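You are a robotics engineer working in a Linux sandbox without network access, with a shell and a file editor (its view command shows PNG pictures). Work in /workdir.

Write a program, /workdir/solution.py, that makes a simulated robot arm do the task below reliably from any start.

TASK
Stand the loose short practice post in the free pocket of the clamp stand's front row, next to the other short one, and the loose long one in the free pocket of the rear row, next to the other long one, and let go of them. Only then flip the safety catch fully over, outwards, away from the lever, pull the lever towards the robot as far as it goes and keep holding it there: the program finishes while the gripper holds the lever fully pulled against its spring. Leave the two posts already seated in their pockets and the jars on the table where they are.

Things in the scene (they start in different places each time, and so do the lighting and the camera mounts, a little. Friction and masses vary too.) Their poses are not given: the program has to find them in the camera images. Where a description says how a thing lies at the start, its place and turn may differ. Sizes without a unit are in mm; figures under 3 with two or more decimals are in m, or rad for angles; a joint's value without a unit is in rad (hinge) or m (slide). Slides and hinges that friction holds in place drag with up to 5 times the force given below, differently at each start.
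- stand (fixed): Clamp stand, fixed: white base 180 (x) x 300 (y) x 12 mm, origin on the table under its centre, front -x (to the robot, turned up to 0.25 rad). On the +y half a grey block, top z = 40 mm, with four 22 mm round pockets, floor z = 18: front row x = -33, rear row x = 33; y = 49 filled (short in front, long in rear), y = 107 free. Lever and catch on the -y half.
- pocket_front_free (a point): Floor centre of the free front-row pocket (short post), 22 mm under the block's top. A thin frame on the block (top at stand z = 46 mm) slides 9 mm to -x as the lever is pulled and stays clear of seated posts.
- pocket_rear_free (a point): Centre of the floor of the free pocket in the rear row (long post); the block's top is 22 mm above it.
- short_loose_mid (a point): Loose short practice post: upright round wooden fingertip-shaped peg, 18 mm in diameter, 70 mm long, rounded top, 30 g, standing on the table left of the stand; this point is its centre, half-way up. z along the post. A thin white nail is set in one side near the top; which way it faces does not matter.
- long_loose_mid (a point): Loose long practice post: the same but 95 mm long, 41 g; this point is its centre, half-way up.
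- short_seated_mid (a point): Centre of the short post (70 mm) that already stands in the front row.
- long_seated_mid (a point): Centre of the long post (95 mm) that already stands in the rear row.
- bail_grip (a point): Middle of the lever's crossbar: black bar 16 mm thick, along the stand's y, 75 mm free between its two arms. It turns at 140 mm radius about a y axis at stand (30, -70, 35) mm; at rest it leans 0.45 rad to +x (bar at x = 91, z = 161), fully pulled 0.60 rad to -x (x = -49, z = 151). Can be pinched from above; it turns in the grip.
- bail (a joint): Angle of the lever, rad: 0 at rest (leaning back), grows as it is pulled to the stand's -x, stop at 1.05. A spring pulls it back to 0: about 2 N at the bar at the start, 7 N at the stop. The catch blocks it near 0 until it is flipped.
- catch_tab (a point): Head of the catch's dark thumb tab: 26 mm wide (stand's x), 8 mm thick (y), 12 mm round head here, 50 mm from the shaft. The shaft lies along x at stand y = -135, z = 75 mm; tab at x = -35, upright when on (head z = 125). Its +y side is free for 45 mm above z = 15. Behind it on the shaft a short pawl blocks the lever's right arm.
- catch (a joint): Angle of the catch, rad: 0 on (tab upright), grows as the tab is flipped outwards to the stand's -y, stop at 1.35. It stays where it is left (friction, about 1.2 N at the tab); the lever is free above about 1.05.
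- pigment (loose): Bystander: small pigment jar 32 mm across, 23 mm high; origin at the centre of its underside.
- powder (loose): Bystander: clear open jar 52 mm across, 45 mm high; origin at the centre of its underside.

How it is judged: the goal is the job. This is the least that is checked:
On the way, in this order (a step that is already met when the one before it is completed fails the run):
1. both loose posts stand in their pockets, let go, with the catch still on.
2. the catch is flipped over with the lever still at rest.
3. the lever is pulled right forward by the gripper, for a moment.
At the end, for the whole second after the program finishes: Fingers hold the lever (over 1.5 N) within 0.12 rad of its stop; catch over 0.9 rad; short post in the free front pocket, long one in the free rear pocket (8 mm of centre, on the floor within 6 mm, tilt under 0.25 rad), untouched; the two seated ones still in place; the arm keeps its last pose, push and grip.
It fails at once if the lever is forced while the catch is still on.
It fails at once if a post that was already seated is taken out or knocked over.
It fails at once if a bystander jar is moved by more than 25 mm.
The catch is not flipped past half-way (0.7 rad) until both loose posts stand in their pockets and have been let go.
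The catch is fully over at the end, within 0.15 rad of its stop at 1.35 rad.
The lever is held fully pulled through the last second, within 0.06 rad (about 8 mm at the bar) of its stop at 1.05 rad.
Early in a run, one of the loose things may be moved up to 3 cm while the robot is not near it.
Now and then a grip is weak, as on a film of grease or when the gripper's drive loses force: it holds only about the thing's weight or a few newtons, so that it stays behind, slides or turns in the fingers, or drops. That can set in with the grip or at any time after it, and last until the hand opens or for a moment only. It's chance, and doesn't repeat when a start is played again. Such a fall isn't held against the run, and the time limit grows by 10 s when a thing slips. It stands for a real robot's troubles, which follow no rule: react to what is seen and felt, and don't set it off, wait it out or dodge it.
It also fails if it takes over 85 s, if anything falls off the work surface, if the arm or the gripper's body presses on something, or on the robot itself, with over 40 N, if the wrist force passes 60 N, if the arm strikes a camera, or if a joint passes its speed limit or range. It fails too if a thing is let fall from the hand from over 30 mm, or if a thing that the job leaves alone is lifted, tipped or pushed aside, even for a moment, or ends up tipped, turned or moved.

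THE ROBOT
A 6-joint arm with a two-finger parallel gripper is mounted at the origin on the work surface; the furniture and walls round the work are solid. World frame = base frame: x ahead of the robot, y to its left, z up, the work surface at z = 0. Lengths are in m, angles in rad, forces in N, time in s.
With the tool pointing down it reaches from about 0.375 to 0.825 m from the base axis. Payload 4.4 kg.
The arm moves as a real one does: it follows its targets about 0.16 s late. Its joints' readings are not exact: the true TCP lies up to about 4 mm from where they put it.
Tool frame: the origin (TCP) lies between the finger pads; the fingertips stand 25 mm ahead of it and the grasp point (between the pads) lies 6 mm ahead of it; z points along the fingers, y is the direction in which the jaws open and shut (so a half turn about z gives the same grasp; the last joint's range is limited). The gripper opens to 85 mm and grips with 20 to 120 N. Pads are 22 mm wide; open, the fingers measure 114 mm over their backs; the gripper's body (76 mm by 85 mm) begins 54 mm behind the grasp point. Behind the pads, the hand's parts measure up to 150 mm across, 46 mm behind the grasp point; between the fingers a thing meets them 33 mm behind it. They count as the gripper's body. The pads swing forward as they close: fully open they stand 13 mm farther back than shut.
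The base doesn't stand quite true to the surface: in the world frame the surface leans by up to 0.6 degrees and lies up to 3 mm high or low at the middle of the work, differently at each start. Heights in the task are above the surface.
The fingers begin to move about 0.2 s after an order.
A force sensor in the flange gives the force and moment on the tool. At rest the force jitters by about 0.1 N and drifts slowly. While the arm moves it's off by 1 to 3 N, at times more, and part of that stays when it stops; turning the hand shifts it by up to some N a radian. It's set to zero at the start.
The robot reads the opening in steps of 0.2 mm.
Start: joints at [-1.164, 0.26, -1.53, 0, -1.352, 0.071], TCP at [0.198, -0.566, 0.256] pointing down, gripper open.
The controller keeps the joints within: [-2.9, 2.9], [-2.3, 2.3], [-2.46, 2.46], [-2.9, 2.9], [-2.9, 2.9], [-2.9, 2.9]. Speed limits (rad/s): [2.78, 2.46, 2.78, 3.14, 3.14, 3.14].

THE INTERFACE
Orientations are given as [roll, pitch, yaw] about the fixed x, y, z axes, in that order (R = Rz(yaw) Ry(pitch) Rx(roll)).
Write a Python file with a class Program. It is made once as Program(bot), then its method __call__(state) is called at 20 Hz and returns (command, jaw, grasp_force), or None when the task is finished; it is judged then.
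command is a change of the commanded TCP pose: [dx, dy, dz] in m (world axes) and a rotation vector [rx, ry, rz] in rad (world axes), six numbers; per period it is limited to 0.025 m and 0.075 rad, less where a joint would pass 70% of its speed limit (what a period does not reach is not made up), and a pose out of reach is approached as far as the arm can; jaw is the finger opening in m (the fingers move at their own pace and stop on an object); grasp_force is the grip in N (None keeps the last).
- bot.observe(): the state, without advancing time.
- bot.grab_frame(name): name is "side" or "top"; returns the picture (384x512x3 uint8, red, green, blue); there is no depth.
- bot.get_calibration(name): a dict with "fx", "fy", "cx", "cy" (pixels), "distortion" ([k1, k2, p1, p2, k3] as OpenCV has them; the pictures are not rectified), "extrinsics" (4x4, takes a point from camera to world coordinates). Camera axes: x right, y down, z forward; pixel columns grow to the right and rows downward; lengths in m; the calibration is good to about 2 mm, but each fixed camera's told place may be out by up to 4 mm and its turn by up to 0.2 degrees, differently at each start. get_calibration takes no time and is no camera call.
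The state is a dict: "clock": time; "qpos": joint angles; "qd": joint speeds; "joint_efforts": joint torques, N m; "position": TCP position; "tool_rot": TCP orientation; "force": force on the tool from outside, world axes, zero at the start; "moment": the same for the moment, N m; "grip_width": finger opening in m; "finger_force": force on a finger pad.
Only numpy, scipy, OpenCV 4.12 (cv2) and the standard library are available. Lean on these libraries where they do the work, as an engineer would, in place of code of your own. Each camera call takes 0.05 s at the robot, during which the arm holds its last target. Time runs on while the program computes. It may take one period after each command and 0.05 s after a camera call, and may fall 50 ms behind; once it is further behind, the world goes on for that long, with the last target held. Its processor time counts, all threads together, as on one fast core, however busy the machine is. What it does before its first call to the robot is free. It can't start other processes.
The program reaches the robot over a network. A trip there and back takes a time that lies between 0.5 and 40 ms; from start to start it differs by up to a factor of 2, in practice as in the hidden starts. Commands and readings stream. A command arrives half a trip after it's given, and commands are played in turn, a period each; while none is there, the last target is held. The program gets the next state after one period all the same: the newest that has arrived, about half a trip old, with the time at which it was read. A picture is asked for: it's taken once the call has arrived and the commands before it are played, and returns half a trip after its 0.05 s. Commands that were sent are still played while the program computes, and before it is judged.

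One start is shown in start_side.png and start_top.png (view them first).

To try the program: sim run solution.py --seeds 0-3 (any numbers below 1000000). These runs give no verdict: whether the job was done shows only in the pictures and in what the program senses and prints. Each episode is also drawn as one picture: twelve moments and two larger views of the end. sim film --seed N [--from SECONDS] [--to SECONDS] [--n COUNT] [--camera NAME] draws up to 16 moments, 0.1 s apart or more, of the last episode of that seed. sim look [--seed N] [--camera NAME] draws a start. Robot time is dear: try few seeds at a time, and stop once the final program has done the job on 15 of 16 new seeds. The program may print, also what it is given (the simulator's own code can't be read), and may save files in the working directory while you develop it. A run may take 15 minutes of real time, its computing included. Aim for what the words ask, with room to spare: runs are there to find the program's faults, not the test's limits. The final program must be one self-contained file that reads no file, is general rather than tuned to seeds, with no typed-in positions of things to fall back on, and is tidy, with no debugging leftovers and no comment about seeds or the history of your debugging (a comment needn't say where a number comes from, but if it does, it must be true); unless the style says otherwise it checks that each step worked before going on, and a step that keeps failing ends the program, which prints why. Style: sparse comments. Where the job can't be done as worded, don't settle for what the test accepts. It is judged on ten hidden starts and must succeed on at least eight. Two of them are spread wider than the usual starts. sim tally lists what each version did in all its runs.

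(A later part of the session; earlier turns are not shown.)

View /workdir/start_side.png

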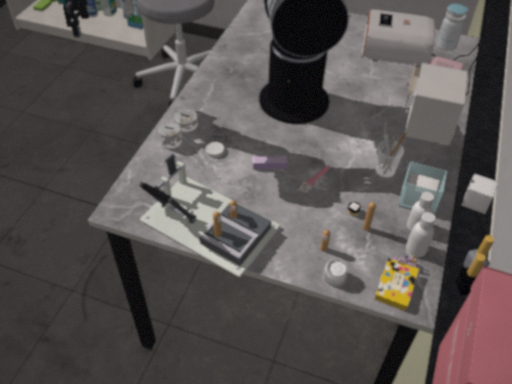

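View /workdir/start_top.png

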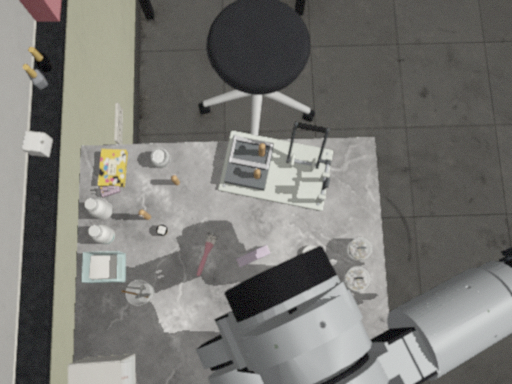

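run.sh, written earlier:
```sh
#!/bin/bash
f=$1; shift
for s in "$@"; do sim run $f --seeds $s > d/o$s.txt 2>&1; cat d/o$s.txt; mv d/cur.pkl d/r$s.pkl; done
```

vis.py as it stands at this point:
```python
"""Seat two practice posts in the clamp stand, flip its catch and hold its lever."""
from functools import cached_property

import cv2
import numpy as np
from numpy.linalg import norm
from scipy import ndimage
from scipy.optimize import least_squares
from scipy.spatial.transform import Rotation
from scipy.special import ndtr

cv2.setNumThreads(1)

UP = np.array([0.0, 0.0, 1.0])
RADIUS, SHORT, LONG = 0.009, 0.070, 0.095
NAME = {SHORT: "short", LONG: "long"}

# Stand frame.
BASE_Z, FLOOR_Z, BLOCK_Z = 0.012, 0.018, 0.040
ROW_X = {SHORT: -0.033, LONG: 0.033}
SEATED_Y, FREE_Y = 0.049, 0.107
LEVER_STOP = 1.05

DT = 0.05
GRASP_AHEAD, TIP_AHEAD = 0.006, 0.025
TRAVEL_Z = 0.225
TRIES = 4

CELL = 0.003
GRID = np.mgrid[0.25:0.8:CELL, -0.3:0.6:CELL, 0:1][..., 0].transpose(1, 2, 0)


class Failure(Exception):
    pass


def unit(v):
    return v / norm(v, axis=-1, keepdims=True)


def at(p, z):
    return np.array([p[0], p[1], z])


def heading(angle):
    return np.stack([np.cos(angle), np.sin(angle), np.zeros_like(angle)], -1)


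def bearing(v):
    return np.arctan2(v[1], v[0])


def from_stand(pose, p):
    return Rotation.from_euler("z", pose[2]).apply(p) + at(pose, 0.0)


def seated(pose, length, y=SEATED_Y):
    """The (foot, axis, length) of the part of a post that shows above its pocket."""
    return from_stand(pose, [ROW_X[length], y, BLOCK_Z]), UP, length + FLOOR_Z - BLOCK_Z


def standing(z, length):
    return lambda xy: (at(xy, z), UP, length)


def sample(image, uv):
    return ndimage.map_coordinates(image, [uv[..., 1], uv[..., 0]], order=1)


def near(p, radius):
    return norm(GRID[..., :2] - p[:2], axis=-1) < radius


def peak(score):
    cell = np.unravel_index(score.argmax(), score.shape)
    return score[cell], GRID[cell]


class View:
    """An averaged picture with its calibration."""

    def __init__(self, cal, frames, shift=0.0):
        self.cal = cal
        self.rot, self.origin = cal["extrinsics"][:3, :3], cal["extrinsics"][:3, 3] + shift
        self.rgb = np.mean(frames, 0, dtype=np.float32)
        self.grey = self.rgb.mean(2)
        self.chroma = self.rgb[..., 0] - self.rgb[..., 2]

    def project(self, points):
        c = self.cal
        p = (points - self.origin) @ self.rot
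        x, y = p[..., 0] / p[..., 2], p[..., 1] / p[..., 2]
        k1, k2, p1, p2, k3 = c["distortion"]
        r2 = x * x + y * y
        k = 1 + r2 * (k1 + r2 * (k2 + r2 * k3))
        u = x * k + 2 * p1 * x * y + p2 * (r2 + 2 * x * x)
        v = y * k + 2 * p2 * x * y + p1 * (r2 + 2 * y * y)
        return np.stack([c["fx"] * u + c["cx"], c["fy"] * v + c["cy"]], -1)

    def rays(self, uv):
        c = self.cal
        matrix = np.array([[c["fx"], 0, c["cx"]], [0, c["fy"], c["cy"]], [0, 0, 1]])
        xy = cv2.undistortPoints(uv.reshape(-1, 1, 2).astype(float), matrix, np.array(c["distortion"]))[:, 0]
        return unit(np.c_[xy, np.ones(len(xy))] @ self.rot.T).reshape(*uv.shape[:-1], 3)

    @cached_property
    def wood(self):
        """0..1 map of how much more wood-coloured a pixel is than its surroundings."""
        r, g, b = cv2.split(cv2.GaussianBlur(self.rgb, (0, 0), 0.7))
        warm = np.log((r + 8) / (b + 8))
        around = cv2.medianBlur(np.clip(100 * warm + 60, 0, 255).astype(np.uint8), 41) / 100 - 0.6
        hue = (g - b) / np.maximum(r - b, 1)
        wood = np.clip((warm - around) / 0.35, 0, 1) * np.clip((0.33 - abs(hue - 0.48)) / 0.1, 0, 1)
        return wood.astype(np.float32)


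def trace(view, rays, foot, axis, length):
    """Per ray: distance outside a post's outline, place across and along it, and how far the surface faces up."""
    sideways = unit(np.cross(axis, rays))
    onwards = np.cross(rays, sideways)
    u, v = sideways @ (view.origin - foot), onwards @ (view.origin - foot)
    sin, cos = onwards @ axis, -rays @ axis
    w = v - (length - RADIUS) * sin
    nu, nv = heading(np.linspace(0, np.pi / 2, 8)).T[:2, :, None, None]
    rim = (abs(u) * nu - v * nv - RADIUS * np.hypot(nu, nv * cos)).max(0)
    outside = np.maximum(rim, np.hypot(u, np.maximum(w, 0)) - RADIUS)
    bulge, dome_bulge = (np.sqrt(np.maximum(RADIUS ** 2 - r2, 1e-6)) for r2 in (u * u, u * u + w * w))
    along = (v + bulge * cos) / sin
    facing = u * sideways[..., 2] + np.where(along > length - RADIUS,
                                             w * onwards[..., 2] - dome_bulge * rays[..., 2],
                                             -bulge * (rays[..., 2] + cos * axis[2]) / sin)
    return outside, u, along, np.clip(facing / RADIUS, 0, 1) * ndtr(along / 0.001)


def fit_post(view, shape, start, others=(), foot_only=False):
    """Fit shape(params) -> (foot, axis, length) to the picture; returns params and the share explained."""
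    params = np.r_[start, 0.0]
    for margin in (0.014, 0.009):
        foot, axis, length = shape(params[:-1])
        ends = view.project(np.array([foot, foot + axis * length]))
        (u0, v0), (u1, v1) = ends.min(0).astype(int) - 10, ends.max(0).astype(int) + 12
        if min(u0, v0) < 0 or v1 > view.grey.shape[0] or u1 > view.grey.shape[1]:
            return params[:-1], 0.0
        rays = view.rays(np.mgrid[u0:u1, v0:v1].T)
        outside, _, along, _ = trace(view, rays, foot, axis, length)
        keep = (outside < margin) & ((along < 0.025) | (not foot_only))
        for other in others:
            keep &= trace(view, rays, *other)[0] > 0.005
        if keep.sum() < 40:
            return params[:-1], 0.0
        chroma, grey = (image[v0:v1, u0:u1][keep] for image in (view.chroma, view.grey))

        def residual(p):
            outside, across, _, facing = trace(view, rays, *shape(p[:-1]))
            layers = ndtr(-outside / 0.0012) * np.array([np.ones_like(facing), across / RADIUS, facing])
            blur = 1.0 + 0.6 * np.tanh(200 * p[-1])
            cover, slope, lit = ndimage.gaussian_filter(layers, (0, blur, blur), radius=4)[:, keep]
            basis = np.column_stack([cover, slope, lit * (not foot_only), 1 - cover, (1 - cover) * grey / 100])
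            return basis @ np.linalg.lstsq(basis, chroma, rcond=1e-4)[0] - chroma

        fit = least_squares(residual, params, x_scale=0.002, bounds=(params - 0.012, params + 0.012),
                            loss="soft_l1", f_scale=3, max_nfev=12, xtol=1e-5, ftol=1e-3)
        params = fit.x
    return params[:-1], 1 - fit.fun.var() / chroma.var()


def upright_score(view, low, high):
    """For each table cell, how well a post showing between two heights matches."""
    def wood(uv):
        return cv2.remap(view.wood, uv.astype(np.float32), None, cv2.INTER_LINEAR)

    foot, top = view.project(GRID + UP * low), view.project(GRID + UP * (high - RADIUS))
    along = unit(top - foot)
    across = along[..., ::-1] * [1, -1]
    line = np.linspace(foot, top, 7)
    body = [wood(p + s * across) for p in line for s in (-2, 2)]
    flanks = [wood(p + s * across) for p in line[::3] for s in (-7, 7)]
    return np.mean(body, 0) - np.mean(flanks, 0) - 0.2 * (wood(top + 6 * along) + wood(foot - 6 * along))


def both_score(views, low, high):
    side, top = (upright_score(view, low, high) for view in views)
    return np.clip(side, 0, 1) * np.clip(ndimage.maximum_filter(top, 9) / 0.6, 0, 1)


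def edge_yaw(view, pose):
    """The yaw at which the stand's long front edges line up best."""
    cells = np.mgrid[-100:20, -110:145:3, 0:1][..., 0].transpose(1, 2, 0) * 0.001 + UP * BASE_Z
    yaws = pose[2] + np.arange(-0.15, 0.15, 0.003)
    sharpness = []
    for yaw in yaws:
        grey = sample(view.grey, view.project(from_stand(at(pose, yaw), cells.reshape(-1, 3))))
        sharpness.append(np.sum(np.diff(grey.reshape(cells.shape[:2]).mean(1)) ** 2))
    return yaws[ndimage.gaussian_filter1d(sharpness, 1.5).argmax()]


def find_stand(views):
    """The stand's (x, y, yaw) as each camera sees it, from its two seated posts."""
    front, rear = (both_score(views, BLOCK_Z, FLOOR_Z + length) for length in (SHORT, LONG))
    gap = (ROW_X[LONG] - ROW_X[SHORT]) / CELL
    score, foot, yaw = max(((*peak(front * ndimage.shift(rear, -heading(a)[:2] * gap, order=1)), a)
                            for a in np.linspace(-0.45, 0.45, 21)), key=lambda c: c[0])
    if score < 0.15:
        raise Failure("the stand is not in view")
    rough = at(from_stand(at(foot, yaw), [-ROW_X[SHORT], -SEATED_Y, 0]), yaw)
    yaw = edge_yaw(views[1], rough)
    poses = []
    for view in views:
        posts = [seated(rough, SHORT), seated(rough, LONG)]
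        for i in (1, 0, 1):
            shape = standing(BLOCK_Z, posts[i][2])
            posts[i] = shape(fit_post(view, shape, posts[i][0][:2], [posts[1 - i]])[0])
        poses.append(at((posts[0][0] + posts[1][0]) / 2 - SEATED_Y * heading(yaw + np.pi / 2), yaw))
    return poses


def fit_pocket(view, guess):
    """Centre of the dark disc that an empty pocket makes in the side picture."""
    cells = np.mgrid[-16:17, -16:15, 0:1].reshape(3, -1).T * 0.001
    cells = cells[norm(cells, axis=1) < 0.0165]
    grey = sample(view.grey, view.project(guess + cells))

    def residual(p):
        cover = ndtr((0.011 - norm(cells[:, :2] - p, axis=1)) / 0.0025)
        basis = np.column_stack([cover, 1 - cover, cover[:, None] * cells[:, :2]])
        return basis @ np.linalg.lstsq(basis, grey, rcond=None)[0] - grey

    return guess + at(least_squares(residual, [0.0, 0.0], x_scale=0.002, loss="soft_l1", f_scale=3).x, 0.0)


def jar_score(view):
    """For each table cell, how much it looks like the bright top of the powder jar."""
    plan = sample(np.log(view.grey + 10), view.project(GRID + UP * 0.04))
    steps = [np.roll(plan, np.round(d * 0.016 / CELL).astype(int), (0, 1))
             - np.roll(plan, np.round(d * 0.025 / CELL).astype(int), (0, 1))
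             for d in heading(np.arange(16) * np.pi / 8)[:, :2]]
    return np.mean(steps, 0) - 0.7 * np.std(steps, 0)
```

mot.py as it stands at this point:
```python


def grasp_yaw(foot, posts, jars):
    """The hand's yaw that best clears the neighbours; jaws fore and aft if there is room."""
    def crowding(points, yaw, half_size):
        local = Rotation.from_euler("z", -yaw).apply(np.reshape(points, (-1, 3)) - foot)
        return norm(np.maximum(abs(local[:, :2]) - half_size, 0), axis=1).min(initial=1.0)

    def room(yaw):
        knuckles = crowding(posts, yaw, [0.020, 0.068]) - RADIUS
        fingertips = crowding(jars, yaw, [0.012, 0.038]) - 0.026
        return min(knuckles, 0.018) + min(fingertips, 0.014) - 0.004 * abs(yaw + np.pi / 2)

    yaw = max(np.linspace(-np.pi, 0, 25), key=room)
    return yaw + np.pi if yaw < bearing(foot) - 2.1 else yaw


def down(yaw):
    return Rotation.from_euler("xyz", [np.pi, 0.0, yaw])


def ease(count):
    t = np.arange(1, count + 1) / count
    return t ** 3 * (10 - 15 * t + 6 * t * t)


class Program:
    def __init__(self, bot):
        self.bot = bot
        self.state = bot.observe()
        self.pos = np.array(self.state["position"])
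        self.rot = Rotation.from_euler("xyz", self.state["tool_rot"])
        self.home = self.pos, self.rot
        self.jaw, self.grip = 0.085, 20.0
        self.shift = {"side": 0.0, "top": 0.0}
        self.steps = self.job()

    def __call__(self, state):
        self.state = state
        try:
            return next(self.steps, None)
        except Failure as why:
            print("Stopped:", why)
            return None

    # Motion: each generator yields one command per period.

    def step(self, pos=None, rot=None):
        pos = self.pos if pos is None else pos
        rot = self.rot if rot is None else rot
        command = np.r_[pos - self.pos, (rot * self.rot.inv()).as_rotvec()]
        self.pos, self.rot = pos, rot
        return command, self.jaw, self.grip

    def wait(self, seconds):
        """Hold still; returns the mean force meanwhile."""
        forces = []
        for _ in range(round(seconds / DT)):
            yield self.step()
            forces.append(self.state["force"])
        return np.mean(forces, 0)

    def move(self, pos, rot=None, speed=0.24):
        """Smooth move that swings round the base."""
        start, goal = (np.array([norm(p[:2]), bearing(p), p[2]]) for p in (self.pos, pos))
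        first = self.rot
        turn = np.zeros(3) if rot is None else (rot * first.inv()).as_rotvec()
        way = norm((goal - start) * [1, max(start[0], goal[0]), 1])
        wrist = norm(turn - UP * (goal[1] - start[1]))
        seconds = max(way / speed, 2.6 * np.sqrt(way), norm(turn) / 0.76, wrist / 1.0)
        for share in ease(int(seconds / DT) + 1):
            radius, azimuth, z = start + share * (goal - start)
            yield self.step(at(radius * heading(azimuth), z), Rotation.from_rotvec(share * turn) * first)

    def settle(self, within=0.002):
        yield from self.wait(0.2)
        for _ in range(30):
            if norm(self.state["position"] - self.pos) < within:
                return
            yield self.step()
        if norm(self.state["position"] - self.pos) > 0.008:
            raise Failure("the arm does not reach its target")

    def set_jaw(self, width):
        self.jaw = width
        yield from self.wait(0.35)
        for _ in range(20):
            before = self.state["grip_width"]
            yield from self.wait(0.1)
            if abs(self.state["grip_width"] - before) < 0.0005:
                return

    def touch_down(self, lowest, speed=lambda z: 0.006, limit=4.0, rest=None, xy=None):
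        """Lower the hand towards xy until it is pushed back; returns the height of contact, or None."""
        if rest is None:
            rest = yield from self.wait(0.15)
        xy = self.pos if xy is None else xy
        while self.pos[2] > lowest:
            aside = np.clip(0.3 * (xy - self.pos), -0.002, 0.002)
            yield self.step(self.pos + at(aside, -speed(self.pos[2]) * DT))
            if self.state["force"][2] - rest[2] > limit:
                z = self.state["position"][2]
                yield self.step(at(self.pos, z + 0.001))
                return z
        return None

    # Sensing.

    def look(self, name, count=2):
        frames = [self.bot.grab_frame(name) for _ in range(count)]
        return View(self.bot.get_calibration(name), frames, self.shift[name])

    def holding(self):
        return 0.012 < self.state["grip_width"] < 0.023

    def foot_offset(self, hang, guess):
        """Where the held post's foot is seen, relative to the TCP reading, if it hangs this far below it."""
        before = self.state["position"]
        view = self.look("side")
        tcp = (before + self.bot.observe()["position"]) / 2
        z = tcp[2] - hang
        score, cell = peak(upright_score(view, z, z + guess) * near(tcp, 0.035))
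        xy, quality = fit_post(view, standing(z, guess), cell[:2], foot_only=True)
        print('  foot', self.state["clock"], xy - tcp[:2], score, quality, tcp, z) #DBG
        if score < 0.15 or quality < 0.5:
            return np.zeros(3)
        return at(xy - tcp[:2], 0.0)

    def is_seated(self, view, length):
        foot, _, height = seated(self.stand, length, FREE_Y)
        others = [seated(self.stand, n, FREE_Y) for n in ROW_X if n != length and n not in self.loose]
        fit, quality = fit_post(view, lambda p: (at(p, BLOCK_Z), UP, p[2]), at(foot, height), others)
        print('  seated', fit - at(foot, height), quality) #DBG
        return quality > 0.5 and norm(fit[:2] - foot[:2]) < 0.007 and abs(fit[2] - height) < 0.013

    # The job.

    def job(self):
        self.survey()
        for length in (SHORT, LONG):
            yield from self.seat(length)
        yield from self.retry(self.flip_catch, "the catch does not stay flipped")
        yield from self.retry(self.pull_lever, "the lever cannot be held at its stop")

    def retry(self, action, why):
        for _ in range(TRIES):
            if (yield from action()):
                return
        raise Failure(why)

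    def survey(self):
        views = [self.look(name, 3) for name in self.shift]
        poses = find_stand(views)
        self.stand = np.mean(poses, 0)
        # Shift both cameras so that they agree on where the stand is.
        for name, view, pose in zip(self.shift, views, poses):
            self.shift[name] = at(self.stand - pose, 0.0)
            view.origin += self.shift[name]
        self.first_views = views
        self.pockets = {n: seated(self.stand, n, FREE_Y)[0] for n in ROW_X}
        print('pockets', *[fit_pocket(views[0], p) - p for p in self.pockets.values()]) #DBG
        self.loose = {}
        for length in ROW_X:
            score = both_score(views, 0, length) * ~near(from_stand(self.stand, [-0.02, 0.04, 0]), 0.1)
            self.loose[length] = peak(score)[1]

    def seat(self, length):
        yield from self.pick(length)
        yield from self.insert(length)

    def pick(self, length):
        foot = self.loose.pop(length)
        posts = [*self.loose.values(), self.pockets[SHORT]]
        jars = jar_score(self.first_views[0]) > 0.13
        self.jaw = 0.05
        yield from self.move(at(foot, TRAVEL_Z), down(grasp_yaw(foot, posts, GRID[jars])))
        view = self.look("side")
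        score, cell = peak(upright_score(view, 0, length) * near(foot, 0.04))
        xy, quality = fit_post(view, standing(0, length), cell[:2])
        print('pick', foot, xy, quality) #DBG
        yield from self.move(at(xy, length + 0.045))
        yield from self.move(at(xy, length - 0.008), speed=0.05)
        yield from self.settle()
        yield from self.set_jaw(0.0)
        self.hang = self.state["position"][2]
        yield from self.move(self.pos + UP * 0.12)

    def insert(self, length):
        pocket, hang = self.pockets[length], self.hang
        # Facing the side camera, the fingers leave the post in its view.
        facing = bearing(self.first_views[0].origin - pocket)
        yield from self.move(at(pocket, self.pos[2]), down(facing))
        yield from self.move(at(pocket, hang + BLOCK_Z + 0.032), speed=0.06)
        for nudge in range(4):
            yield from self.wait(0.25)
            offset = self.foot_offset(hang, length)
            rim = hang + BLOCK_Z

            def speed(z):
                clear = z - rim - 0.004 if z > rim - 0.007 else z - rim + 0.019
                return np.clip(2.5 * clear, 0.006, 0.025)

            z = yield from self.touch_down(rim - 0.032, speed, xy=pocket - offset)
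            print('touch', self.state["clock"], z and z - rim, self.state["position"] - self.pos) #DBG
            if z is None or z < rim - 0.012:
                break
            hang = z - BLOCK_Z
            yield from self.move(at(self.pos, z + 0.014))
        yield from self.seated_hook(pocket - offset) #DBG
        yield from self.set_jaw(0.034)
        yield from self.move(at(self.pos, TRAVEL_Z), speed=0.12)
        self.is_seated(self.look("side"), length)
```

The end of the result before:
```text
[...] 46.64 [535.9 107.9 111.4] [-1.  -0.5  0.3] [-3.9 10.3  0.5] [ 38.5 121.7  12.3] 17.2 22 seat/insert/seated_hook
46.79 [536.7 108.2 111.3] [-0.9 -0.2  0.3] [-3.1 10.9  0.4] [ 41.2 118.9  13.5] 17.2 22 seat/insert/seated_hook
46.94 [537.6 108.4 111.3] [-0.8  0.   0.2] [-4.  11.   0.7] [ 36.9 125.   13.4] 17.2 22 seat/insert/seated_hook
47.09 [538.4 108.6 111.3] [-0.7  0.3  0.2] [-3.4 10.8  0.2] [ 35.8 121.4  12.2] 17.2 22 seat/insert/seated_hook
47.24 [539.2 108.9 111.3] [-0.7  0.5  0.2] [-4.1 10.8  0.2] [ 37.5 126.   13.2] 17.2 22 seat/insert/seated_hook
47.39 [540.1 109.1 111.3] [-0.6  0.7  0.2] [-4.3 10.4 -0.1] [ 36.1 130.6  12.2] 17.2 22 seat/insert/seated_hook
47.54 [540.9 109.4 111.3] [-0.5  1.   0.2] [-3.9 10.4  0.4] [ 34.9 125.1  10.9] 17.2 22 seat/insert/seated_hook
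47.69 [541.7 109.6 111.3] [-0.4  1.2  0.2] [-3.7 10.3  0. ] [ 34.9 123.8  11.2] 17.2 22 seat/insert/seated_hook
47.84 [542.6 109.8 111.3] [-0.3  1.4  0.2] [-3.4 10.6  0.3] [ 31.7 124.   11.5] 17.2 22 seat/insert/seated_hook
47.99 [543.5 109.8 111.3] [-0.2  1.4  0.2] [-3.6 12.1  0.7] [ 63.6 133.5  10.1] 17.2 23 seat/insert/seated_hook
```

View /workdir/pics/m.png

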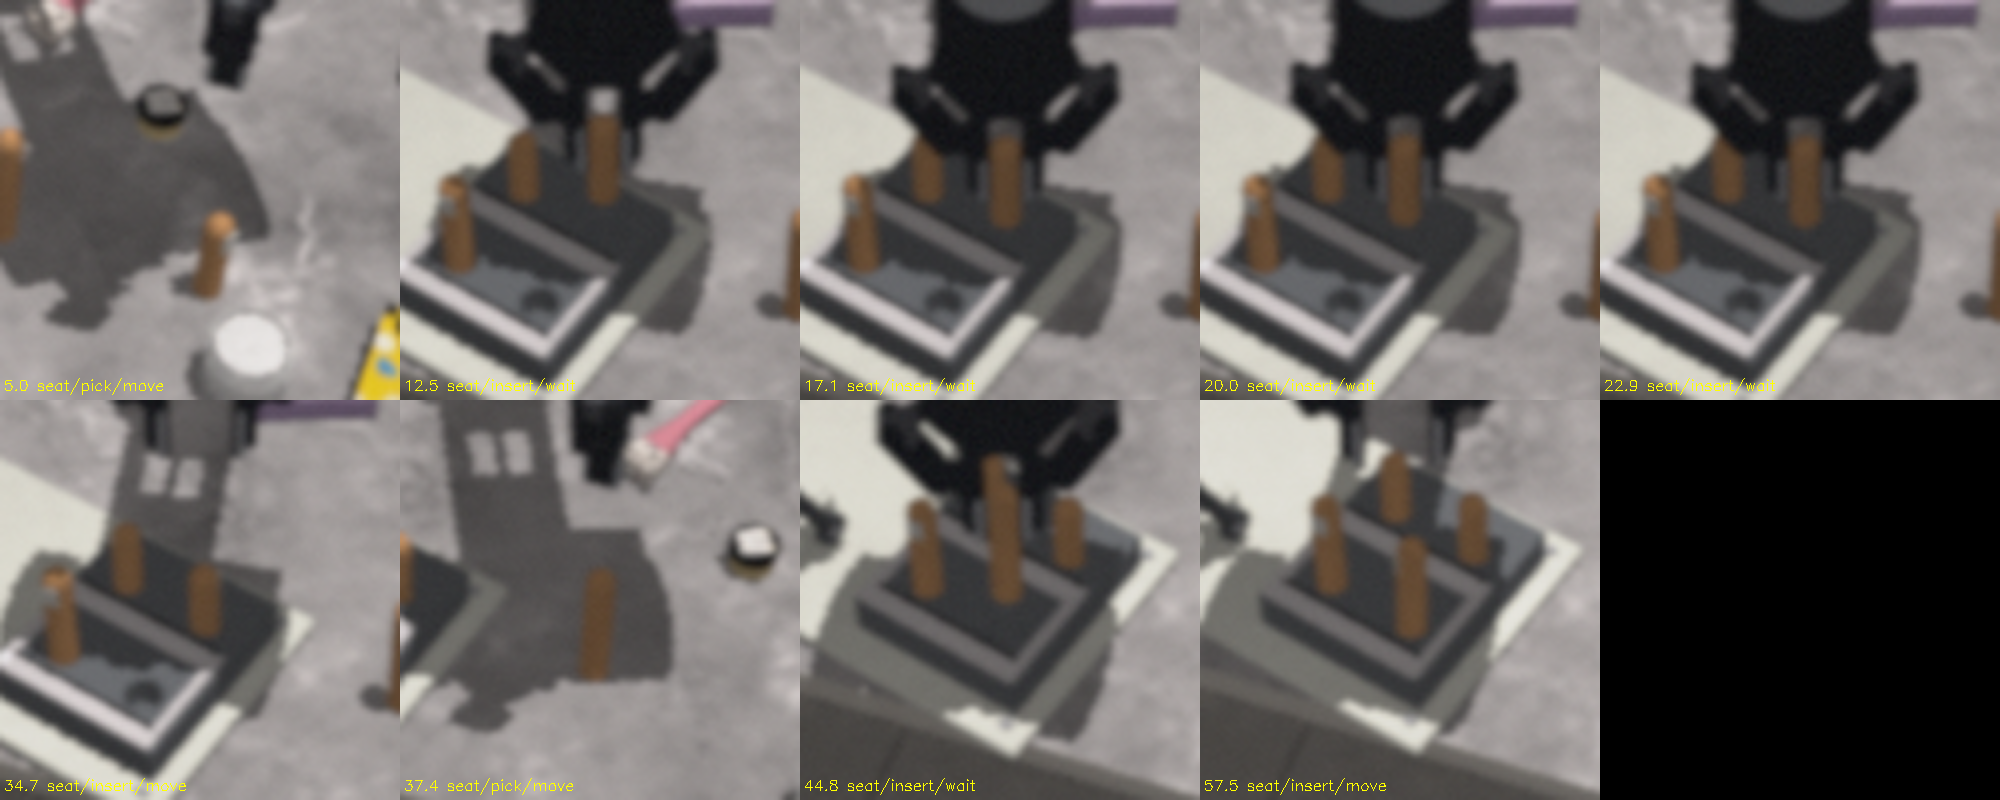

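```bash
cd /workdir; python3 - <<'E'
s=open('vis.py').read()
s=s.replace('NAME = {','BEVEL = 0.003  # a post\'s outline seems to end this far short of its foot\nNAME = {')
s=s.replace("TRIES = 4","POST_GRIP, LEVER_GRIP = 35.0, 20.0\nTRIES = 4")
a=s.index("def upright_score");b=s.index("def both_score")
s=s[:a]+'''def line_score(view, feet, tops):
    """How well post-wide wooden strips between pairs of points match the picture."""
    def wood(uv):
        return cv2.remap(view.wood, uv.astype(np.float32), None, cv2.INTER_LINEAR)

    foot, top = view.project(feet), view.project(tops)
    along = unit(top - foot)
    across = along[..., ::-1] * [1, -1]
    line = np.linspace(foot, top, 7)
    body = [wood(p + s * across) for p in line for s in (-2, 2)]
    flanks = [wood(p + s * across) for p in line[::3] for s in (-7, 7)]
    return np.mean(body, 0) - np.mean(flanks, 0) - 0.2 * (wood(top + 6 * along) + wood(foot - 6 * along))


def upright_score(view, low, high):
    return line_score(view, GRID + UP * low, GRID + UP * (high - RADIUS))


'''+s[b:]
s=s[:s.index("def fit_pocket")]+'''def find_upright(view, around, length, others=(), foot_only=False):
    """The foot of an upright post near a point and at its height, or None."""
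    z = around[2]
    score, cell = peak(upright_score(view, z, z + length) * near(around, 0.042))
    xy, quality = fit_post(view, standing(z + BEVEL, length - BEVEL), cell[:2], others, foot_only)
    print('    upright', xy - around[:2], score, quality) #DBG
    return at(xy, z) if score > 0.35 and quality > 0.5 else None


def find_stray(views, length, others):
    """The (centre, axis) of a post that may lie in any way, apart from the posts accounted for."""
    cells = (GRID + UP * np.arange(RADIUS, 0.09, 0.006)[:, None, None, None]).reshape(-1, 3)
    for view in views:
        cells = cells[sample(ndimage.maximum_filter(view.wood, 3), view.project(cells)) > 0.5]
    for foot, _, _ in others:
        cells = cells[norm((cells - foot)[:, :2], axis=1) > 0.015]
    if not len(cells):
        raise Failure(f"the {NAME[length]} post is not in view")
    axes = np.vstack([heading(np.arange(32) * np.pi / 16) * np.cos(rise) + UP * np.sin(rise)
                      for rise in (0, 0.25, 0.5, 0.8)] + [UP])
    half = axes * (length / 2 - 0.006)
    score = np.prod([np.maximum(line_score(v, cells[:, None] - half, cells[:, None] + half), 0) for v in views], 0)
    score *= cells[:, 2:] - half[:, 2] > 0
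    i, j = np.unravel_index(score.argmax(), score.shape)
    print('  stray', score[i, j], cells[i], axes[j]) #DBG
    if score[i, j] < 0.2:
        raise Failure(f"the {NAME[length]} post is not in view")
    if axes[j, 2] == 1:
        return cells[i], UP

    def fit(direction):
        def shape(p):
            axis = Rotation.from_euler("z", p[2] / 0.04).apply(direction)
            return cells[i] + at(p, 0.0) - axis * length / 2, axis, length

        params, quality = zip(*(fit_post(view, shape, np.zeros(3), others) for view in views))
        print('    end', params, quality) #DBG
        foot, axis, _ = shape(params[1])
        return np.prod(1 - np.array(quality)), foot + axis * length / 2, axis

    # Which end is the rounded one shows in how well either way round fits.
    return min(fit(axes[j]), fit(-axes[j]), key=lambda f: f[0])[1:]


def find_jars(view):
    """Table cells that look like the bright top of the powder jar."""
    plan = sample(np.log(view.grey + 10), view.project(GRID + UP * 0.04))
    steps = [np.roll(plan, np.round(d * 0.016 / CELL).astype(int), (0, 1))
             - np.roll(plan, np.round(d * 0.025 / CELL).astype(int), (0, 1))
             for d in heading(np.arange(16) * np.pi / 8)[:, :2]]
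    return GRID[np.mean(steps, 0) - 0.7 * np.std(steps, 0) > 0.12]


def clearance(points, centre, yaw, half_size):
    """Distance in plan from a turned rectangle to the nearest point."""
    local = Rotation.from_euler("z", -yaw).apply(np.reshape(points, (-1, 3)) - centre)
    return norm(np.maximum(abs(local[:, :2]) - half_size, 0), axis=1).min(initial=1.0)


def grasp_yaw(foot, posts, jars):
    """The hand's yaw that best clears the neighbours; jaws fore and aft if there is room."""
    def room(yaw):
        knuckles = clearance(posts, foot, yaw, [0.020, 0.072]) - RADIUS
        fingertips = clearance(jars, foot, yaw, [0.012, 0.038]) - 0.026
        return min(knuckles, 0.018) + min(fingertips, 0.012) - 0.004 * abs(yaw + np.pi / 2)

    return max(np.linspace(-np.pi, 0, 25), key=room)


def lean_at(spot):
    """The way the hand leans to stand a post up: outwards, and askew so the last joint can make a half turn."""
    return bearing(spot) - 0.6


def free_spot(views, starts, posts, jars):
    """A bare patch of table near where the posts started, with room for the leaning hand."""
    edges = sum(ndimage.gaussian_gradient_magnitude(sample(np.log(v.grey + 10), v.project(GRID)), 1) for v in views)
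    clutter = ndimage.gaussian_filter(edges ** 2, 0.03 / CELL)[::4, ::4]
    allowed = (np.any([near(p, 0.09) for p in starts], 0) & (abs(norm(GRID, axis=-1) - 0.5) < 0.07))[::4, ::4]

    def cost(spot, busy):
        lean = lean_at(spot)
        tight = (max(0.09 - clearance(posts, spot + 0.07 * heading(lean), lean, [0.06, 0]), 0)
                 + max(0.08 - clearance(jars, spot + 0.02 * heading(lean), lean, [0.05, 0]), 0))
        return np.log(busy) + 100 * tight

    return min(zip(GRID[::4, ::4][allowed], clutter[allowed]), key=lambda c: cost(*c))[0]


def catch_angle(view, stand):
    """The angle at which the dark tab is seen."""
    angles = np.linspace(0, 1.35, 10)
    tabs = [[-0.035 + x, -0.135 - r * np.sin(a), 0.075 + r * np.cos(a)]
            for a in angles for r in (0.03, 0.04, 0.048) for x in (-0.008, 0, 0.008)]
    return angles[sample(view.grey, view.project(from_stand(stand, tabs))).reshape(len(angles), -1).mean(1).argmin()]
'''
open('vis.py','w').write(s)
E
cat > mot.py <<'E'


def down(yaw):
    return Rotation.from_euler("xyz", [np.pi, 0.0, yaw])


def progress(cruise, ramp=0.6):
    """Share of the way after each period, for a move that takes `cruise` seconds at full speed."""
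    ramp = min(ramp, np.sqrt(cruise * ramp)) + DT
    t = np.arange(DT / 2, max(cruise, ramp) + ramp, DT)
    speed = np.sin(np.minimum(np.minimum(t, t[::-1]) / ramp, 1) * np.pi / 2) ** 2
    return np.cumsum(speed) / speed.sum()


class Program:
    def __init__(self, bot):
        self.bot = bot
        self.state = bot.observe()
        self.pos = np.array(self.state["position"])
        self.rot = Rotation.from_euler("xyz", self.state["tool_rot"])
        self.home = self.pos, self.rot
        self.jaw, self.grip = 0.085, POST_GRIP
        self.shift = {"side": 0.0, "top": 0.0}
        self.steps = self.job()

    def __call__(self, state):
        self.state = state
        try:
            return next(self.steps, None)
        except Failure as why:
            print("Stopped:", why)
            return None

    # Motion: each generator yields one command per period.

    def step(self, pos=None, rot=None):
        pos = self.pos if pos is None else pos
        rot = self.rot if rot is None else rot
        command = np.r_[pos - self.pos, (rot * self.rot.inv()).as_rotvec()]
        self.pos, self.rot = pos, rot
        return command, self.jaw, self.grip

    def wait(self, seconds):
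        """Hold still; returns the mean force meanwhile."""
        forces = []
        for _ in range(round(seconds / DT)):
            yield self.step()
            forces.append(self.state["force"])
        return np.mean(forces, 0)

    def move(self, pos, rot=None, speed=0.42):
        """Smooth move that swings round the base."""
        start, goal = (np.array([norm(p[:2]), bearing(p), p[2]]) for p in (self.pos, pos))
        first, swing = self.rot, UP * (goal[1] - start[1])
        turn = (Rotation.from_rotvec(-swing) * (first if rot is None else rot) * first.inv()).as_rotvec()
        way = norm((goal - start) * [1, max(start[0], goal[0]), 1])
        tilt = norm(np.cross(turn, first.apply(UP)))
        for share in progress(max(way / speed, norm(turn + swing) / 1.35, norm(turn) / 1.8, tilt / 0.8)):
            radius, azimuth, z = start + share * (goal - start)
            yield self.step(at(radius * heading(azimuth), z),
                            Rotation.from_rotvec(share * swing) * Rotation.from_rotvec(share * turn) * first)

    def point_down(self, pos, yaw, speed=0.42):
        """Move with the hand pointing down, at this yaw or half a turn from it."""
        joint = bearing(pos) - yaw + np.pi * np.arange(-3, 4)
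        joint = min(joint[abs(joint) < 2.5], key=lambda q: abs(q - self.state["qpos"][5]))
        yield from self.move(pos, down(bearing(pos) - joint), speed)

    def rise(self):
        yield from self.move(at(self.pos, TRAVEL_Z), speed=0.25)

    def settle(self):
        yield from self.wait(0.15)
        for _ in range(30):
            if norm(self.state["position"] - self.pos) < 0.002:
                return
            yield self.step()
        if norm(self.state["position"] - self.pos) > 0.008:
            raise Failure("the arm does not reach its target")

    def set_jaw(self, width):
        self.jaw = width
        yield from self.wait(0.35)
        for _ in range(20):
            before = self.state["grip_width"]
            yield from self.wait(0.1)
            if abs(self.state["grip_width"] - before) < 0.0005:
                return

    def touch_down(self, slow_below, lowest, xy=None, limit=4.0, rest=None):
        """Lower the hand towards xy, giving way sideways; returns the height at which it is stopped, or None."""
        if rest is None:
            rest = yield from self.wait(0.15)
        xy = self.pos if xy is None else xy
        carrying, give, drag = self.holding(), np.zeros(3), 0.0
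        while self.pos[2] > lowest and self.holding() == carrying:
            speed = np.clip(2.5 * (self.pos[2] - slow_below), 0.007, 0.03)
            yield self.step(self.pos + at(np.clip(0.3 * (xy + give - self.pos), -0.002, 0.002), -speed * DT))
            force, z = self.state["force"] - rest, self.state["position"][2]
            if carrying and z < slow_below:
                give = np.clip(give + 4e-5 * (force - np.clip(force, -1, 1)), -0.003, 0.003)
                # A light, steady push from below is the post sliding up in a weak grip.
                drag += 0.15 * (force[2] - 0.7 * norm(force[:2]) - drag)
            if force[2] > limit or drag > 1.0:
                yield self.step(at(self.pos, z + 0.001))
                return z
        return None

    # Sensing.

    def look(self, name, count=2):
        frames = [self.bot.grab_frame(name) for _ in range(count)]
        return View(self.bot.get_calibration(name), frames, self.shift[name])

    def holding(self):
        return self.jaw == 0 and 0.011 < self.state["grip_width"] < 0.022

    def other_posts(self, length):
        other = SHORT if length == LONG else LONG
        shape = (self.loose[other], UP, other) if other in self.loose else seated(self.stand, other, FREE_Y)
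        return [shape, seated(self.stand, SHORT), seated(self.stand, LONG)]

    def is_seated(self, view, length):
        foot, _, height = seated(self.stand, length, FREE_Y)
        fit, quality = fit_post(view, lambda p: (at(p, BLOCK_Z), UP, p[2]), at(foot, height), self.other_posts(length))
        wood = sample(view.wood, view.project(np.linspace(foot, foot + UP * (height - RADIUS), 8))).mean()
        print('  seated', fit - at(foot, height), quality, wood) #DBG
        return wood > 0.4 and quality > 0.5 and norm(fit[:2] - foot[:2]) < 0.008 and abs(fit[2] - height) < 0.015

    def survey(self):
        views = [self.look(name, 3) for name in self.shift]
        poses = find_stand(views)
        self.stand = np.mean(poses, 0)
        # Shift both cameras so that they agree on where the stand is.
        for name, view, pose in zip(self.shift, views, poses):
            self.shift[name] = at(self.stand - pose, 0.0)
            view.origin += self.shift[name]
        self.side_camera, self.jars = views[0].origin, find_jars(views[0])
        free = ~near(from_stand(self.stand, [-0.02, 0.03, 0]), 0.11)
        self.loose = {}
        for length in (LONG, SHORT):
            score, self.loose[length] = peak(both_score(views, 0, length) * free)
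            if score < 0.3:
                raise Failure(f"the loose {NAME[length]} post is not in view")
            free &= ~near(self.loose[length], 0.035)
        self.starts = list(self.loose.values())
        print('stand', self.stand, self.loose) #DBG

    # The job.

    def job(self):
        self.survey()
        for length in (SHORT, LONG):
            yield from self.seat(length)
            del self.loose[length]
        self.grip = LEVER_GRIP
        yield from self.retry(self.flip_catch, "the catch does not flip fully over")
        yield from self.retry(self.pull_lever, "the lever cannot be held at its stop")

    def retry(self, action, why):
        for _ in range(TRIES):
            if (yield from action()):
                return
        raise Failure(why)

    def seat(self, length):
        for _ in range(TRIES):
            hang = yield from self.pick(length)
            if hang is not None:
                yield from self.insert(length, hang)
            yield from self.rise()
            view = self.look("side")
            if self.is_seated(view, length):
                return
            print(f"The {NAME[length]} post is not in its pocket; looking for it.")
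            if find_upright(view, self.loose[length], length, self.other_posts(length)) is not None:
                continue
            yield from self.move(*self.home)
            views = [self.look(name) for name in self.shift]
            if self.is_seated(views[0], length):
                return
            centre, axis = find_stray(views, length, self.other_posts(length))
            if axis[2] == 1:
                level = min((0, BASE_Z, BLOCK_Z), key=lambda z: abs(centre[2] - length / 2 - z))
                self.loose[length] = at(centre, level if near(self.stand, 0.17)[near(centre, CELL)].any() else 0)
            else:
                yield from self.stand_up(length, centre, axis, views)
        raise Failure(f"the {NAME[length]} post cannot be seated")

    def pick(self, length):
        """Lift an upright post; returns how far its foot hangs below the TCP, or None."""
        foot, others = self.loose[length], self.other_posts(length)
        posts = [p[0] for p in others]
        self.jaw = 0.05
        yield from self.point_down(at(foot, TRAVEL_Z), grasp_yaw(foot, posts, self.jars))
        for looks in range(TRIES):
            view = self.look("side", 1)
            seen = find_upright(view, foot, length, others)
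            if seen is None:
                return None
            if looks and norm(seen - foot) < 0.005:
                break
            foot = self.loose[length] = seen
            yaw = grasp_yaw(foot, posts, np.vstack([self.jars, find_jars(view)]))
            yield from self.point_down(foot + UP * (length + 0.075), yaw)
        yield from self.move(foot + UP * (length - 0.008), speed=0.12)
        yield from self.settle()
        yield from self.set_jaw(0.0)
        print('pick', self.state["clock"], yaw, self.state["grip_width"], self.state["finger_force"]) #DBG
        if not self.holding():
            yield from self.set_jaw(0.05)
            return None
        hang = self.state["position"][2] - foot[2]
        yield from self.move(at(foot, hang + 0.12), speed=0.25)
        return hang if self.holding() else None

    def insert(self, length, hang):
        """Stand the held post in its pocket and let go; returns early if it is lost on the way."""
        pocket = seated(self.stand, length, FREE_Y)[0]
        # Facing the side camera, the fingers leave the post in its view.
        sight = self.side_camera - pocket
        facing = bearing(sight)
        yield from self.point_down(at(pocket, self.pos[2]), facing)
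        if self.holding():
            yield from self.move(pocket + UP * (hang + 0.032), speed=0.12)
        for nudge in [(0, 0), (0, 0), (-2.5, 0), (2.5, 0), (0, 2.5), (0, -2.5), (-5, 0), (5, 0)]:
            yield from self.wait(0.3)
            if not self.holding():
                break
            view = self.look("side")
            tcp = (self.state["position"] + self.bot.observe()["position"]) / 2
            foot = find_upright(view, tcp - UP * hang, length, foot_only=True)
            offset = np.zeros(3) if foot is None else at(foot - tcp, 0.0)
            aim = pocket - offset + from_stand([0, 0, facing], at(nudge, 0) / 1000)
            # A post that has slid down in the grip looks nearer to the camera, and touches sooner.
            slid = max(offset @ heading(facing), 0) * sight[2] / norm(sight[:2])
            rim = BLOCK_Z + hang
            z = yield from self.touch_down(rim + 0.005 + slid, rim - 0.03, aim)
            print('  touch', self.state["clock"], offset, z and z - rim, (self.pos - aim)[:2]) #DBG
            if z is None or z < rim - 0.012:
                break
            hang = z - BLOCK_Z
            yield from self.move(at(self.pos, z + 0.014))
        else:
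            raise Failure(f"the {NAME[length]} post does not go into its pocket")
        yield from self.set_jaw(0.034)

    def stand_up(self, length, centre, axis, views):
        """Lay a fallen post on a free spot, take it again with the hand at 45 degrees and twist it upright."""
        posts = [p[0] for p in self.other_posts(length)]
        spot = free_spot(views, self.starts, posts, find_jars(views[0]))
        print('  spot', self.state["clock"], spot, centre, axis) #DBG
        table = yield from self.lay_out(centre, axis, posts, spot)
        if table is None:
            return
        out = heading(lean_at(spot))
        leaning = Rotation.from_rotvec(np.cross(UP, out) * np.pi / 4) * self.rot
        fingers = leaning.apply(UP)
        hold = length - 0.024
        tcp = spot + out * (hold - length / 2) + UP * (table + RADIUS) - fingers * (TIP_AHEAD - 0.002)
        yield from self.move(self.pos + UP * 0.025)
        yield from self.move(tcp + UP * 0.025, leaning)
        if (yield from self.grasp_low(tcp[2])):
            yield from self.move(tcp + UP * (hold + 0.025), speed=0.25)
            quarter = Rotation.from_rotvec(-np.sign(self.state["qpos"][5]) * np.pi / 2 * UP)
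            print('  q', self.state["qpos"]) #DBG
            for share in progress(np.pi / 1.35):
                yield self.step(rot=leaning * quarter ** (2 * share))
            print('  q', self.state["qpos"]) #DBG
            upright_z = tcp[2] - RADIUS + hold
            if self.holding():
                z = yield from self.touch_down(upright_z + 0.01, upright_z - 0.015)
                print('  stood', self.state["clock"], z and z - upright_z) #DBG
            self.loose[length] = spot + out * (hold - length / 2)
        yield from self.set_jaw(0.055)
        yield from self.move(self.pos - 0.03 * fingers + UP * 0.06, speed=0.2)
        yield from self.point_down(at(spot, TRAVEL_Z), lean_at(spot))

    def lay_out(self, centre, axis, posts, spot):
        """Move a fallen post to the spot, head outwards; returns the table's height there, or None."""
        yaw = bearing(axis)

        def room(along):
            return min(clearance(posts, centre + along * axis, yaw, [0.02, 0.07]), 0.02) - 0.1 * abs(along)

        along = max(np.linspace(-0.02, 0.02, 5), key=room)
        if clearance(posts, centre + along * axis, yaw, [0.012, 0.032]) < RADIUS:
            raise Failure("a fallen post lies too close to another to be picked up")
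        tcp = centre + along * axis + UP * (TIP_AHEAD - RADIUS)
        # Of the two equal grasps, take the one from which the last joint can reach the final yaw.
        joint = (bearing(tcp) - yaw + 2.5) % np.pi - 2.5
        hand = bearing(tcp) - joint
        self.jaw = 0.042
        yield from self.move(at(tcp, TRAVEL_Z), down(hand))
        yield from self.move(tcp + UP * 0.022, speed=0.3)
        if not (yield from self.grasp_low(tcp[2])):
            yield from self.set_jaw(0.042)
            return None
        lean = lean_at(spot)
        lying_z = TIP_AHEAD + 0.001
        yield from self.move(at(tcp, 0.17))
        yield from self.move(at(spot + along * heading(lean), 0.17), down(hand + lean - yaw))
        if not self.holding():
            return None
        first_touch = lying_z + 0.007 + 0.06 * abs(axis[2])
        yield from self.move(at(self.pos, first_touch + 0.012), speed=0.3)
        z = yield from self.touch_down(first_touch, lying_z - 0.012)
        print('  laid', self.state["clock"], z) #DBG
        yield from self.set_jaw(0.05)
        return None if z is None else min(z - lying_z, 0.005)

    def grasp_low(self, z):
        """Feel for the surface under a lying post, back off a little and close."""
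        surface = yield from self.touch_down(z + 0.005, z - 0.012)
        print('  low', self.state["clock"], surface and surface - z) #DBG
        if surface is not None:
            yield self.step(at(self.pos, surface + 0.008))
            for _ in range(30):
                yield self.step()
                if self.state["position"][2] > surface + 0.0003:
                    break
            yield self.step(at(self.pos, surface + 0.004))
            yield from self.wait(0.15)
        yield from self.set_jaw(0.0)
        return self.holding()

    def flip_catch(self):
        def tcp(angle):
            """Puts the edge of the shut fingertips on the tab's face."""
            reach, sin, cos = 0.040 + 0.005 * angle, np.sin(angle), np.cos(angle)
            return from_stand(self.stand, [-0.035, -0.126 - reach * sin + 0.004 * cos,
                                           0.075 + reach * cos + 0.004 * sin + TIP_AHEAD])

        self.jaw = 0.0
        start = tcp(0.0) + 0.018 * heading(self.stand[2] + np.pi / 2)
        yield from self.point_down(at(start, TRAVEL_Z), self.stand[2])
        yield from self.move(start, speed=0.2)
        yield from self.wait(0.15)
        rest = yield from self.wait(0.15)
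        yield from self.move(tcp(0.0), speed=0.06)
        for angle in np.arange(0, 1.13, 0.035):
            yield self.step(tcp(angle))
            if norm(self.state["force"] - rest) > 22:
                break
        over = tcp(1.35)[2]
        z = yield from self.touch_down(TRAVEL_Z, over - 0.014, limit=13.0, rest=rest)
        yield from self.rise()
        angle = catch_angle(self.look("side"), self.stand)
        print('catch', self.state["clock"], z and z - over, angle) #DBG
        return z is not None and z < over + 0.01 and angle > 1.0

    def pull_lever(self):
        def tcp(angle, stretch=0.0):
            lean, reach = 0.45 - angle, 0.140 + stretch
            return from_stand(self.stand, [0.030 + reach * np.sin(lean), -0.070,
                                           0.035 + reach * np.cos(lean) + GRASP_AHEAD])

        def swing(by):
            """Move along the arc, giving way along the lever; returns the force against the pull."""
            nonlocal angle, stretch
            radial = (self.state["force"] - rest) @ (tcp(angle, 1) - tcp(angle))
            stretch = np.clip(stretch + np.clip(1e-5 * radial, -3e-4, 3e-4), -0.012, 0.012)
            angle += by
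            yield self.step(tcp(angle, stretch))
            return (self.state["force"] - rest) @ unit(tcp(angle) - tcp(angle + 0.01))

        angle, stretch = 0.03, 0.0
        self.jaw = 0.05
        yield from self.point_down(at(tcp(angle), TRAVEL_Z), self.stand[2] + np.pi / 2)
        yield from self.move(tcp(angle), speed=0.12)
        yield from self.settle()
        rest = yield from self.wait(0.15)
        yield from self.set_jaw(0.0)
        pulls = [0.0]
        while angle < LEVER_STOP - 0.11 and self.holding() and pulls[-1] < 15 + 12 * angle:
            pulls.append((yield from swing(min(0.002 * len(pulls), 0.02))))
        free_pull = np.median(pulls[-10:])
        print('pull', angle, max(pulls), free_pull, stretch) #DBG
        firm = 0
        while LEVER_STOP - 0.11 <= angle < LEVER_STOP + 0.15 and self.holding():
            pull = yield from swing(0.0 if firm else 0.003)
            firm = firm + 1 if pull > free_pull + (4 if firm else 7) else 0
            if firm > 12:
                print('lever', angle, pull, stretch, self.state["force"] - rest, self.state["grip_width"], self.state["finger_force"]) #DBG
                return True
        print("The lever is not held at its stop; taking it again.")
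        while angle > 0.06 and self.state["grip_width"] > 0.011:
            yield from swing(-0.02)
        yield from self.set_jaw(0.05)
        yield from self.rise()
        return False
E
sed -i '/def seated_hook/,$d' hook.py
cat vis.py mot.py hook.py > dev.py; ./run.sh dev.py 2 3 5
```

```text
seed 2: ran (56.98 s, 0.64 s of it while the program computed)
  peaks (forces smoothed over 0.04 s; joint_speed as a share of its limit): {'wrist_N': 40.5, 'joint_speed': 0.37}
  printed:
    stand [ 0.478  -0.0687 -0.201 ] {0.095: array([0.547, 0.198, 0.   ]), 0.07: array([0.475, 0.321, 0.   ])}
        upright [0.0025 0.0006] 0.9753802 0.9876170050442311
        upright [-0.0001 -0.    ] 0.97449356 0.9878588817006523
    pick 6.9917 -1.5707963267948966 0.016836 34.08556205802597
        upright [0.0034 0.0013] 0.99701804 0.9638207970960402
      touch 17.925 [0.0034 0.0013 0.    ] -0.024612433958757576 [-0.0012  0.    ]
      seated [0.0017 0.0006 0.0013] 0.9908811878464316 1.0
        upright [0.0128 0.0262] 0.9876047 0.9890330271068367
        upright [-0.     -0.0001] 0.98004365 0.9891347282433973
    pick 24.45 -1.8325957145940461 0.016836 33.97011052875314
        upright [0.0025 0.0012] 0.96844083 0.9835840222199531
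      touch 34.9833 [0.0025 0.0012 0.    ] -0.023904648585062693 [-0.0013 -0.0008]
      seated [0.0006 0.0008 0.0015] 0.9818600720018503 1.0
    catch 45.9583 -0.0037149767075047857 1.35
    pull 0.9400000000000005 10.744887730526994 9.259275439828903 0.0054829827064173465
    lever 1.095999999999997 19.3965071295025 0.0069485599733879735 [17.5714  5.5804 10.8692] 0.015189000000000001 26.675707697868347
    end 55.675
seed 2 drawn, picture: /workdir/pics/film_15_2.png
1 run
seed 3: ran (58.38 s, 0.58 s of it while the program computed)
  peaks (forces smoothed over 0.04 s; joint_speed as a share of its limit): {'wrist_N': 33.93, 'joint_speed': 0.37}
  printed:
    stand [ 0.4891 -0.1696  0.039 ] {0.095: array([0.502, 0.246, 0.   ]), 0.07: array([0.49 , 0.159, 0.   ])}
        upright [0.0021 0.0018] 0.915046 0.9339289469130378
        upright [-0.0199  0.0013] 0.8912752 0.9311449670045041
        upright [ 0.0004 -0.0006] 0.8985432 0.9301875178021956
    pick 7.8167 -2.2252947962927703 0.016836 33.99538069992559
        upright [ 0.0013 -0.0046] 0.8670568 0.9675761709254407
      touch 14.6917 [ 0.0013 -0.0046  0.    ] -0.00163626291966594 [ 0. -0.]
        upright [ 0.0015 -0.0007] 0.9122551 0.9802875253313522
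      touch 20.6667 [ 0.0015 -0.0007  0.    ] -0.02149794602929543 [0.0003 0.0003]
      seated [0.0051 0.002  0.0073] 0.8391913040749387 0.78386754
        upright [0.002  0.0005] 0.9967952 0.9939385302739087
        upright [0.0001 0.0002] 0.9893113 0.9886125262092204
    pick 27.175 -1.9634954084936207 0.016836 34.07937471871264
        upright [0.0003 0.0018] 0.9660646 0.9703320880848153
      touch 37.4167 [0.0003 0.0018 0.    ] -0.023060144112903802 [0. 0.]
      seated [ 0.004  -0.0003  0.0031] 0.9774241950248347 1.0
    catch 47.8917 -0.002881287412636102 1.35
    pull 0.9400000000000005 10.109032832166466 8.73659522883953 0.004543146000043151
    lever 1.068999999999998 20.930786898535803 0.005098628686372243 [17.5712  2.7761 11.2854] 0.015189000000000001 24.76590245962143
    end 57.0667
seed 3 drawn, picture: /workdir/pics/film_16_3.png
1 run
seed 5: ran (67.16 s, 0.92 s of it while the program computed)
  peaks (forces smoothed over 0.04 s; joint_speed as a share of its limit): {'wrist_N': 33.38, 'joint_speed': 0.38}
  printed:
    stand [ 0.5287 -0.0222 -0.111 ] {0.095: array([0.526, 0.219, 0.   ]), 0.07: array([0.364, 0.357, 0.   ])}
        upright [ 0.0238 -0.0157] 0.8647995 0.966337826430828
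        upright [ 0.0001 -0.0016] 0.85151047 0.9415141635949318
    pick 7.275 -1.5707963267948966 0.016836 33.98695265175775
        upright [-0.0008  0.0007] 0.9361764 0.9747755519323905
      touch 17.6083 [-0.0008  0.0007  0.    ] -0.023289288998325358 [-0.0002  0.    ]
      seated [ 0.0047 -0.0013  0.0051] 0.9745714932999557 1.0
        upright [ 0.0034 -0.0011] 0.78899634 0.8991254343421217
        upright [ 0.0008 -0.0006] 0.76697135 0.7871522263359367
    pick 24.0833 -1.5707963267948966 0.016836 33.95450394367799
        upright [-0.0007  0.0013] 0.88459677 0.9726382408592058
      touch 31.525 [-0.0007  0.0013  0.    ] -0.0029920903702973234 [-0.  0.]
        upright [0.0026 0.0028] 0.95425725 0.9762982697012822
      touch 34.6083 [0.0026 0.0028 0.    ] 0.0012043441675484434 [0. 0.]
        upright [0.0015 0.0025] 0.9237368 0.9792620352354556
      touch 37.6833 [0.0015 0.0025 0.    ] 0.00018434920329352122 [0. 0.]
        upright [0.0014 0.0025] 0.9188064 0.9800161639620213
      touch 40.8167 [0.0014 0.0025 0.    ] -6.760525016100138e-05 [-0. -0.]
        upright [0.0016 0.0025] 0.96157175 0.9765240779430362
      touch 47.0 [0.0016 0.0025 0.    ] -0.021484546718728542 [ 0. -0.]
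      seated [ 0.0034 -0.0012  0.0072] 0.9523393422624682 1.0
    catch 57.225 -0.003028068981560661 1.35
    pull 0.9400000000000005 10.591804414926228 9.935507784884557 0.005211899373203389
    lever 1.0359999999999991 21.496095325841658 0.005191598554446605 [18.9641 -2.363  10.1009] 0.015189000000000001 23.023917227983475
    end 65.85
seed 5 drawn, picture: /workdir/pics/film_17_5.png
1 run
```

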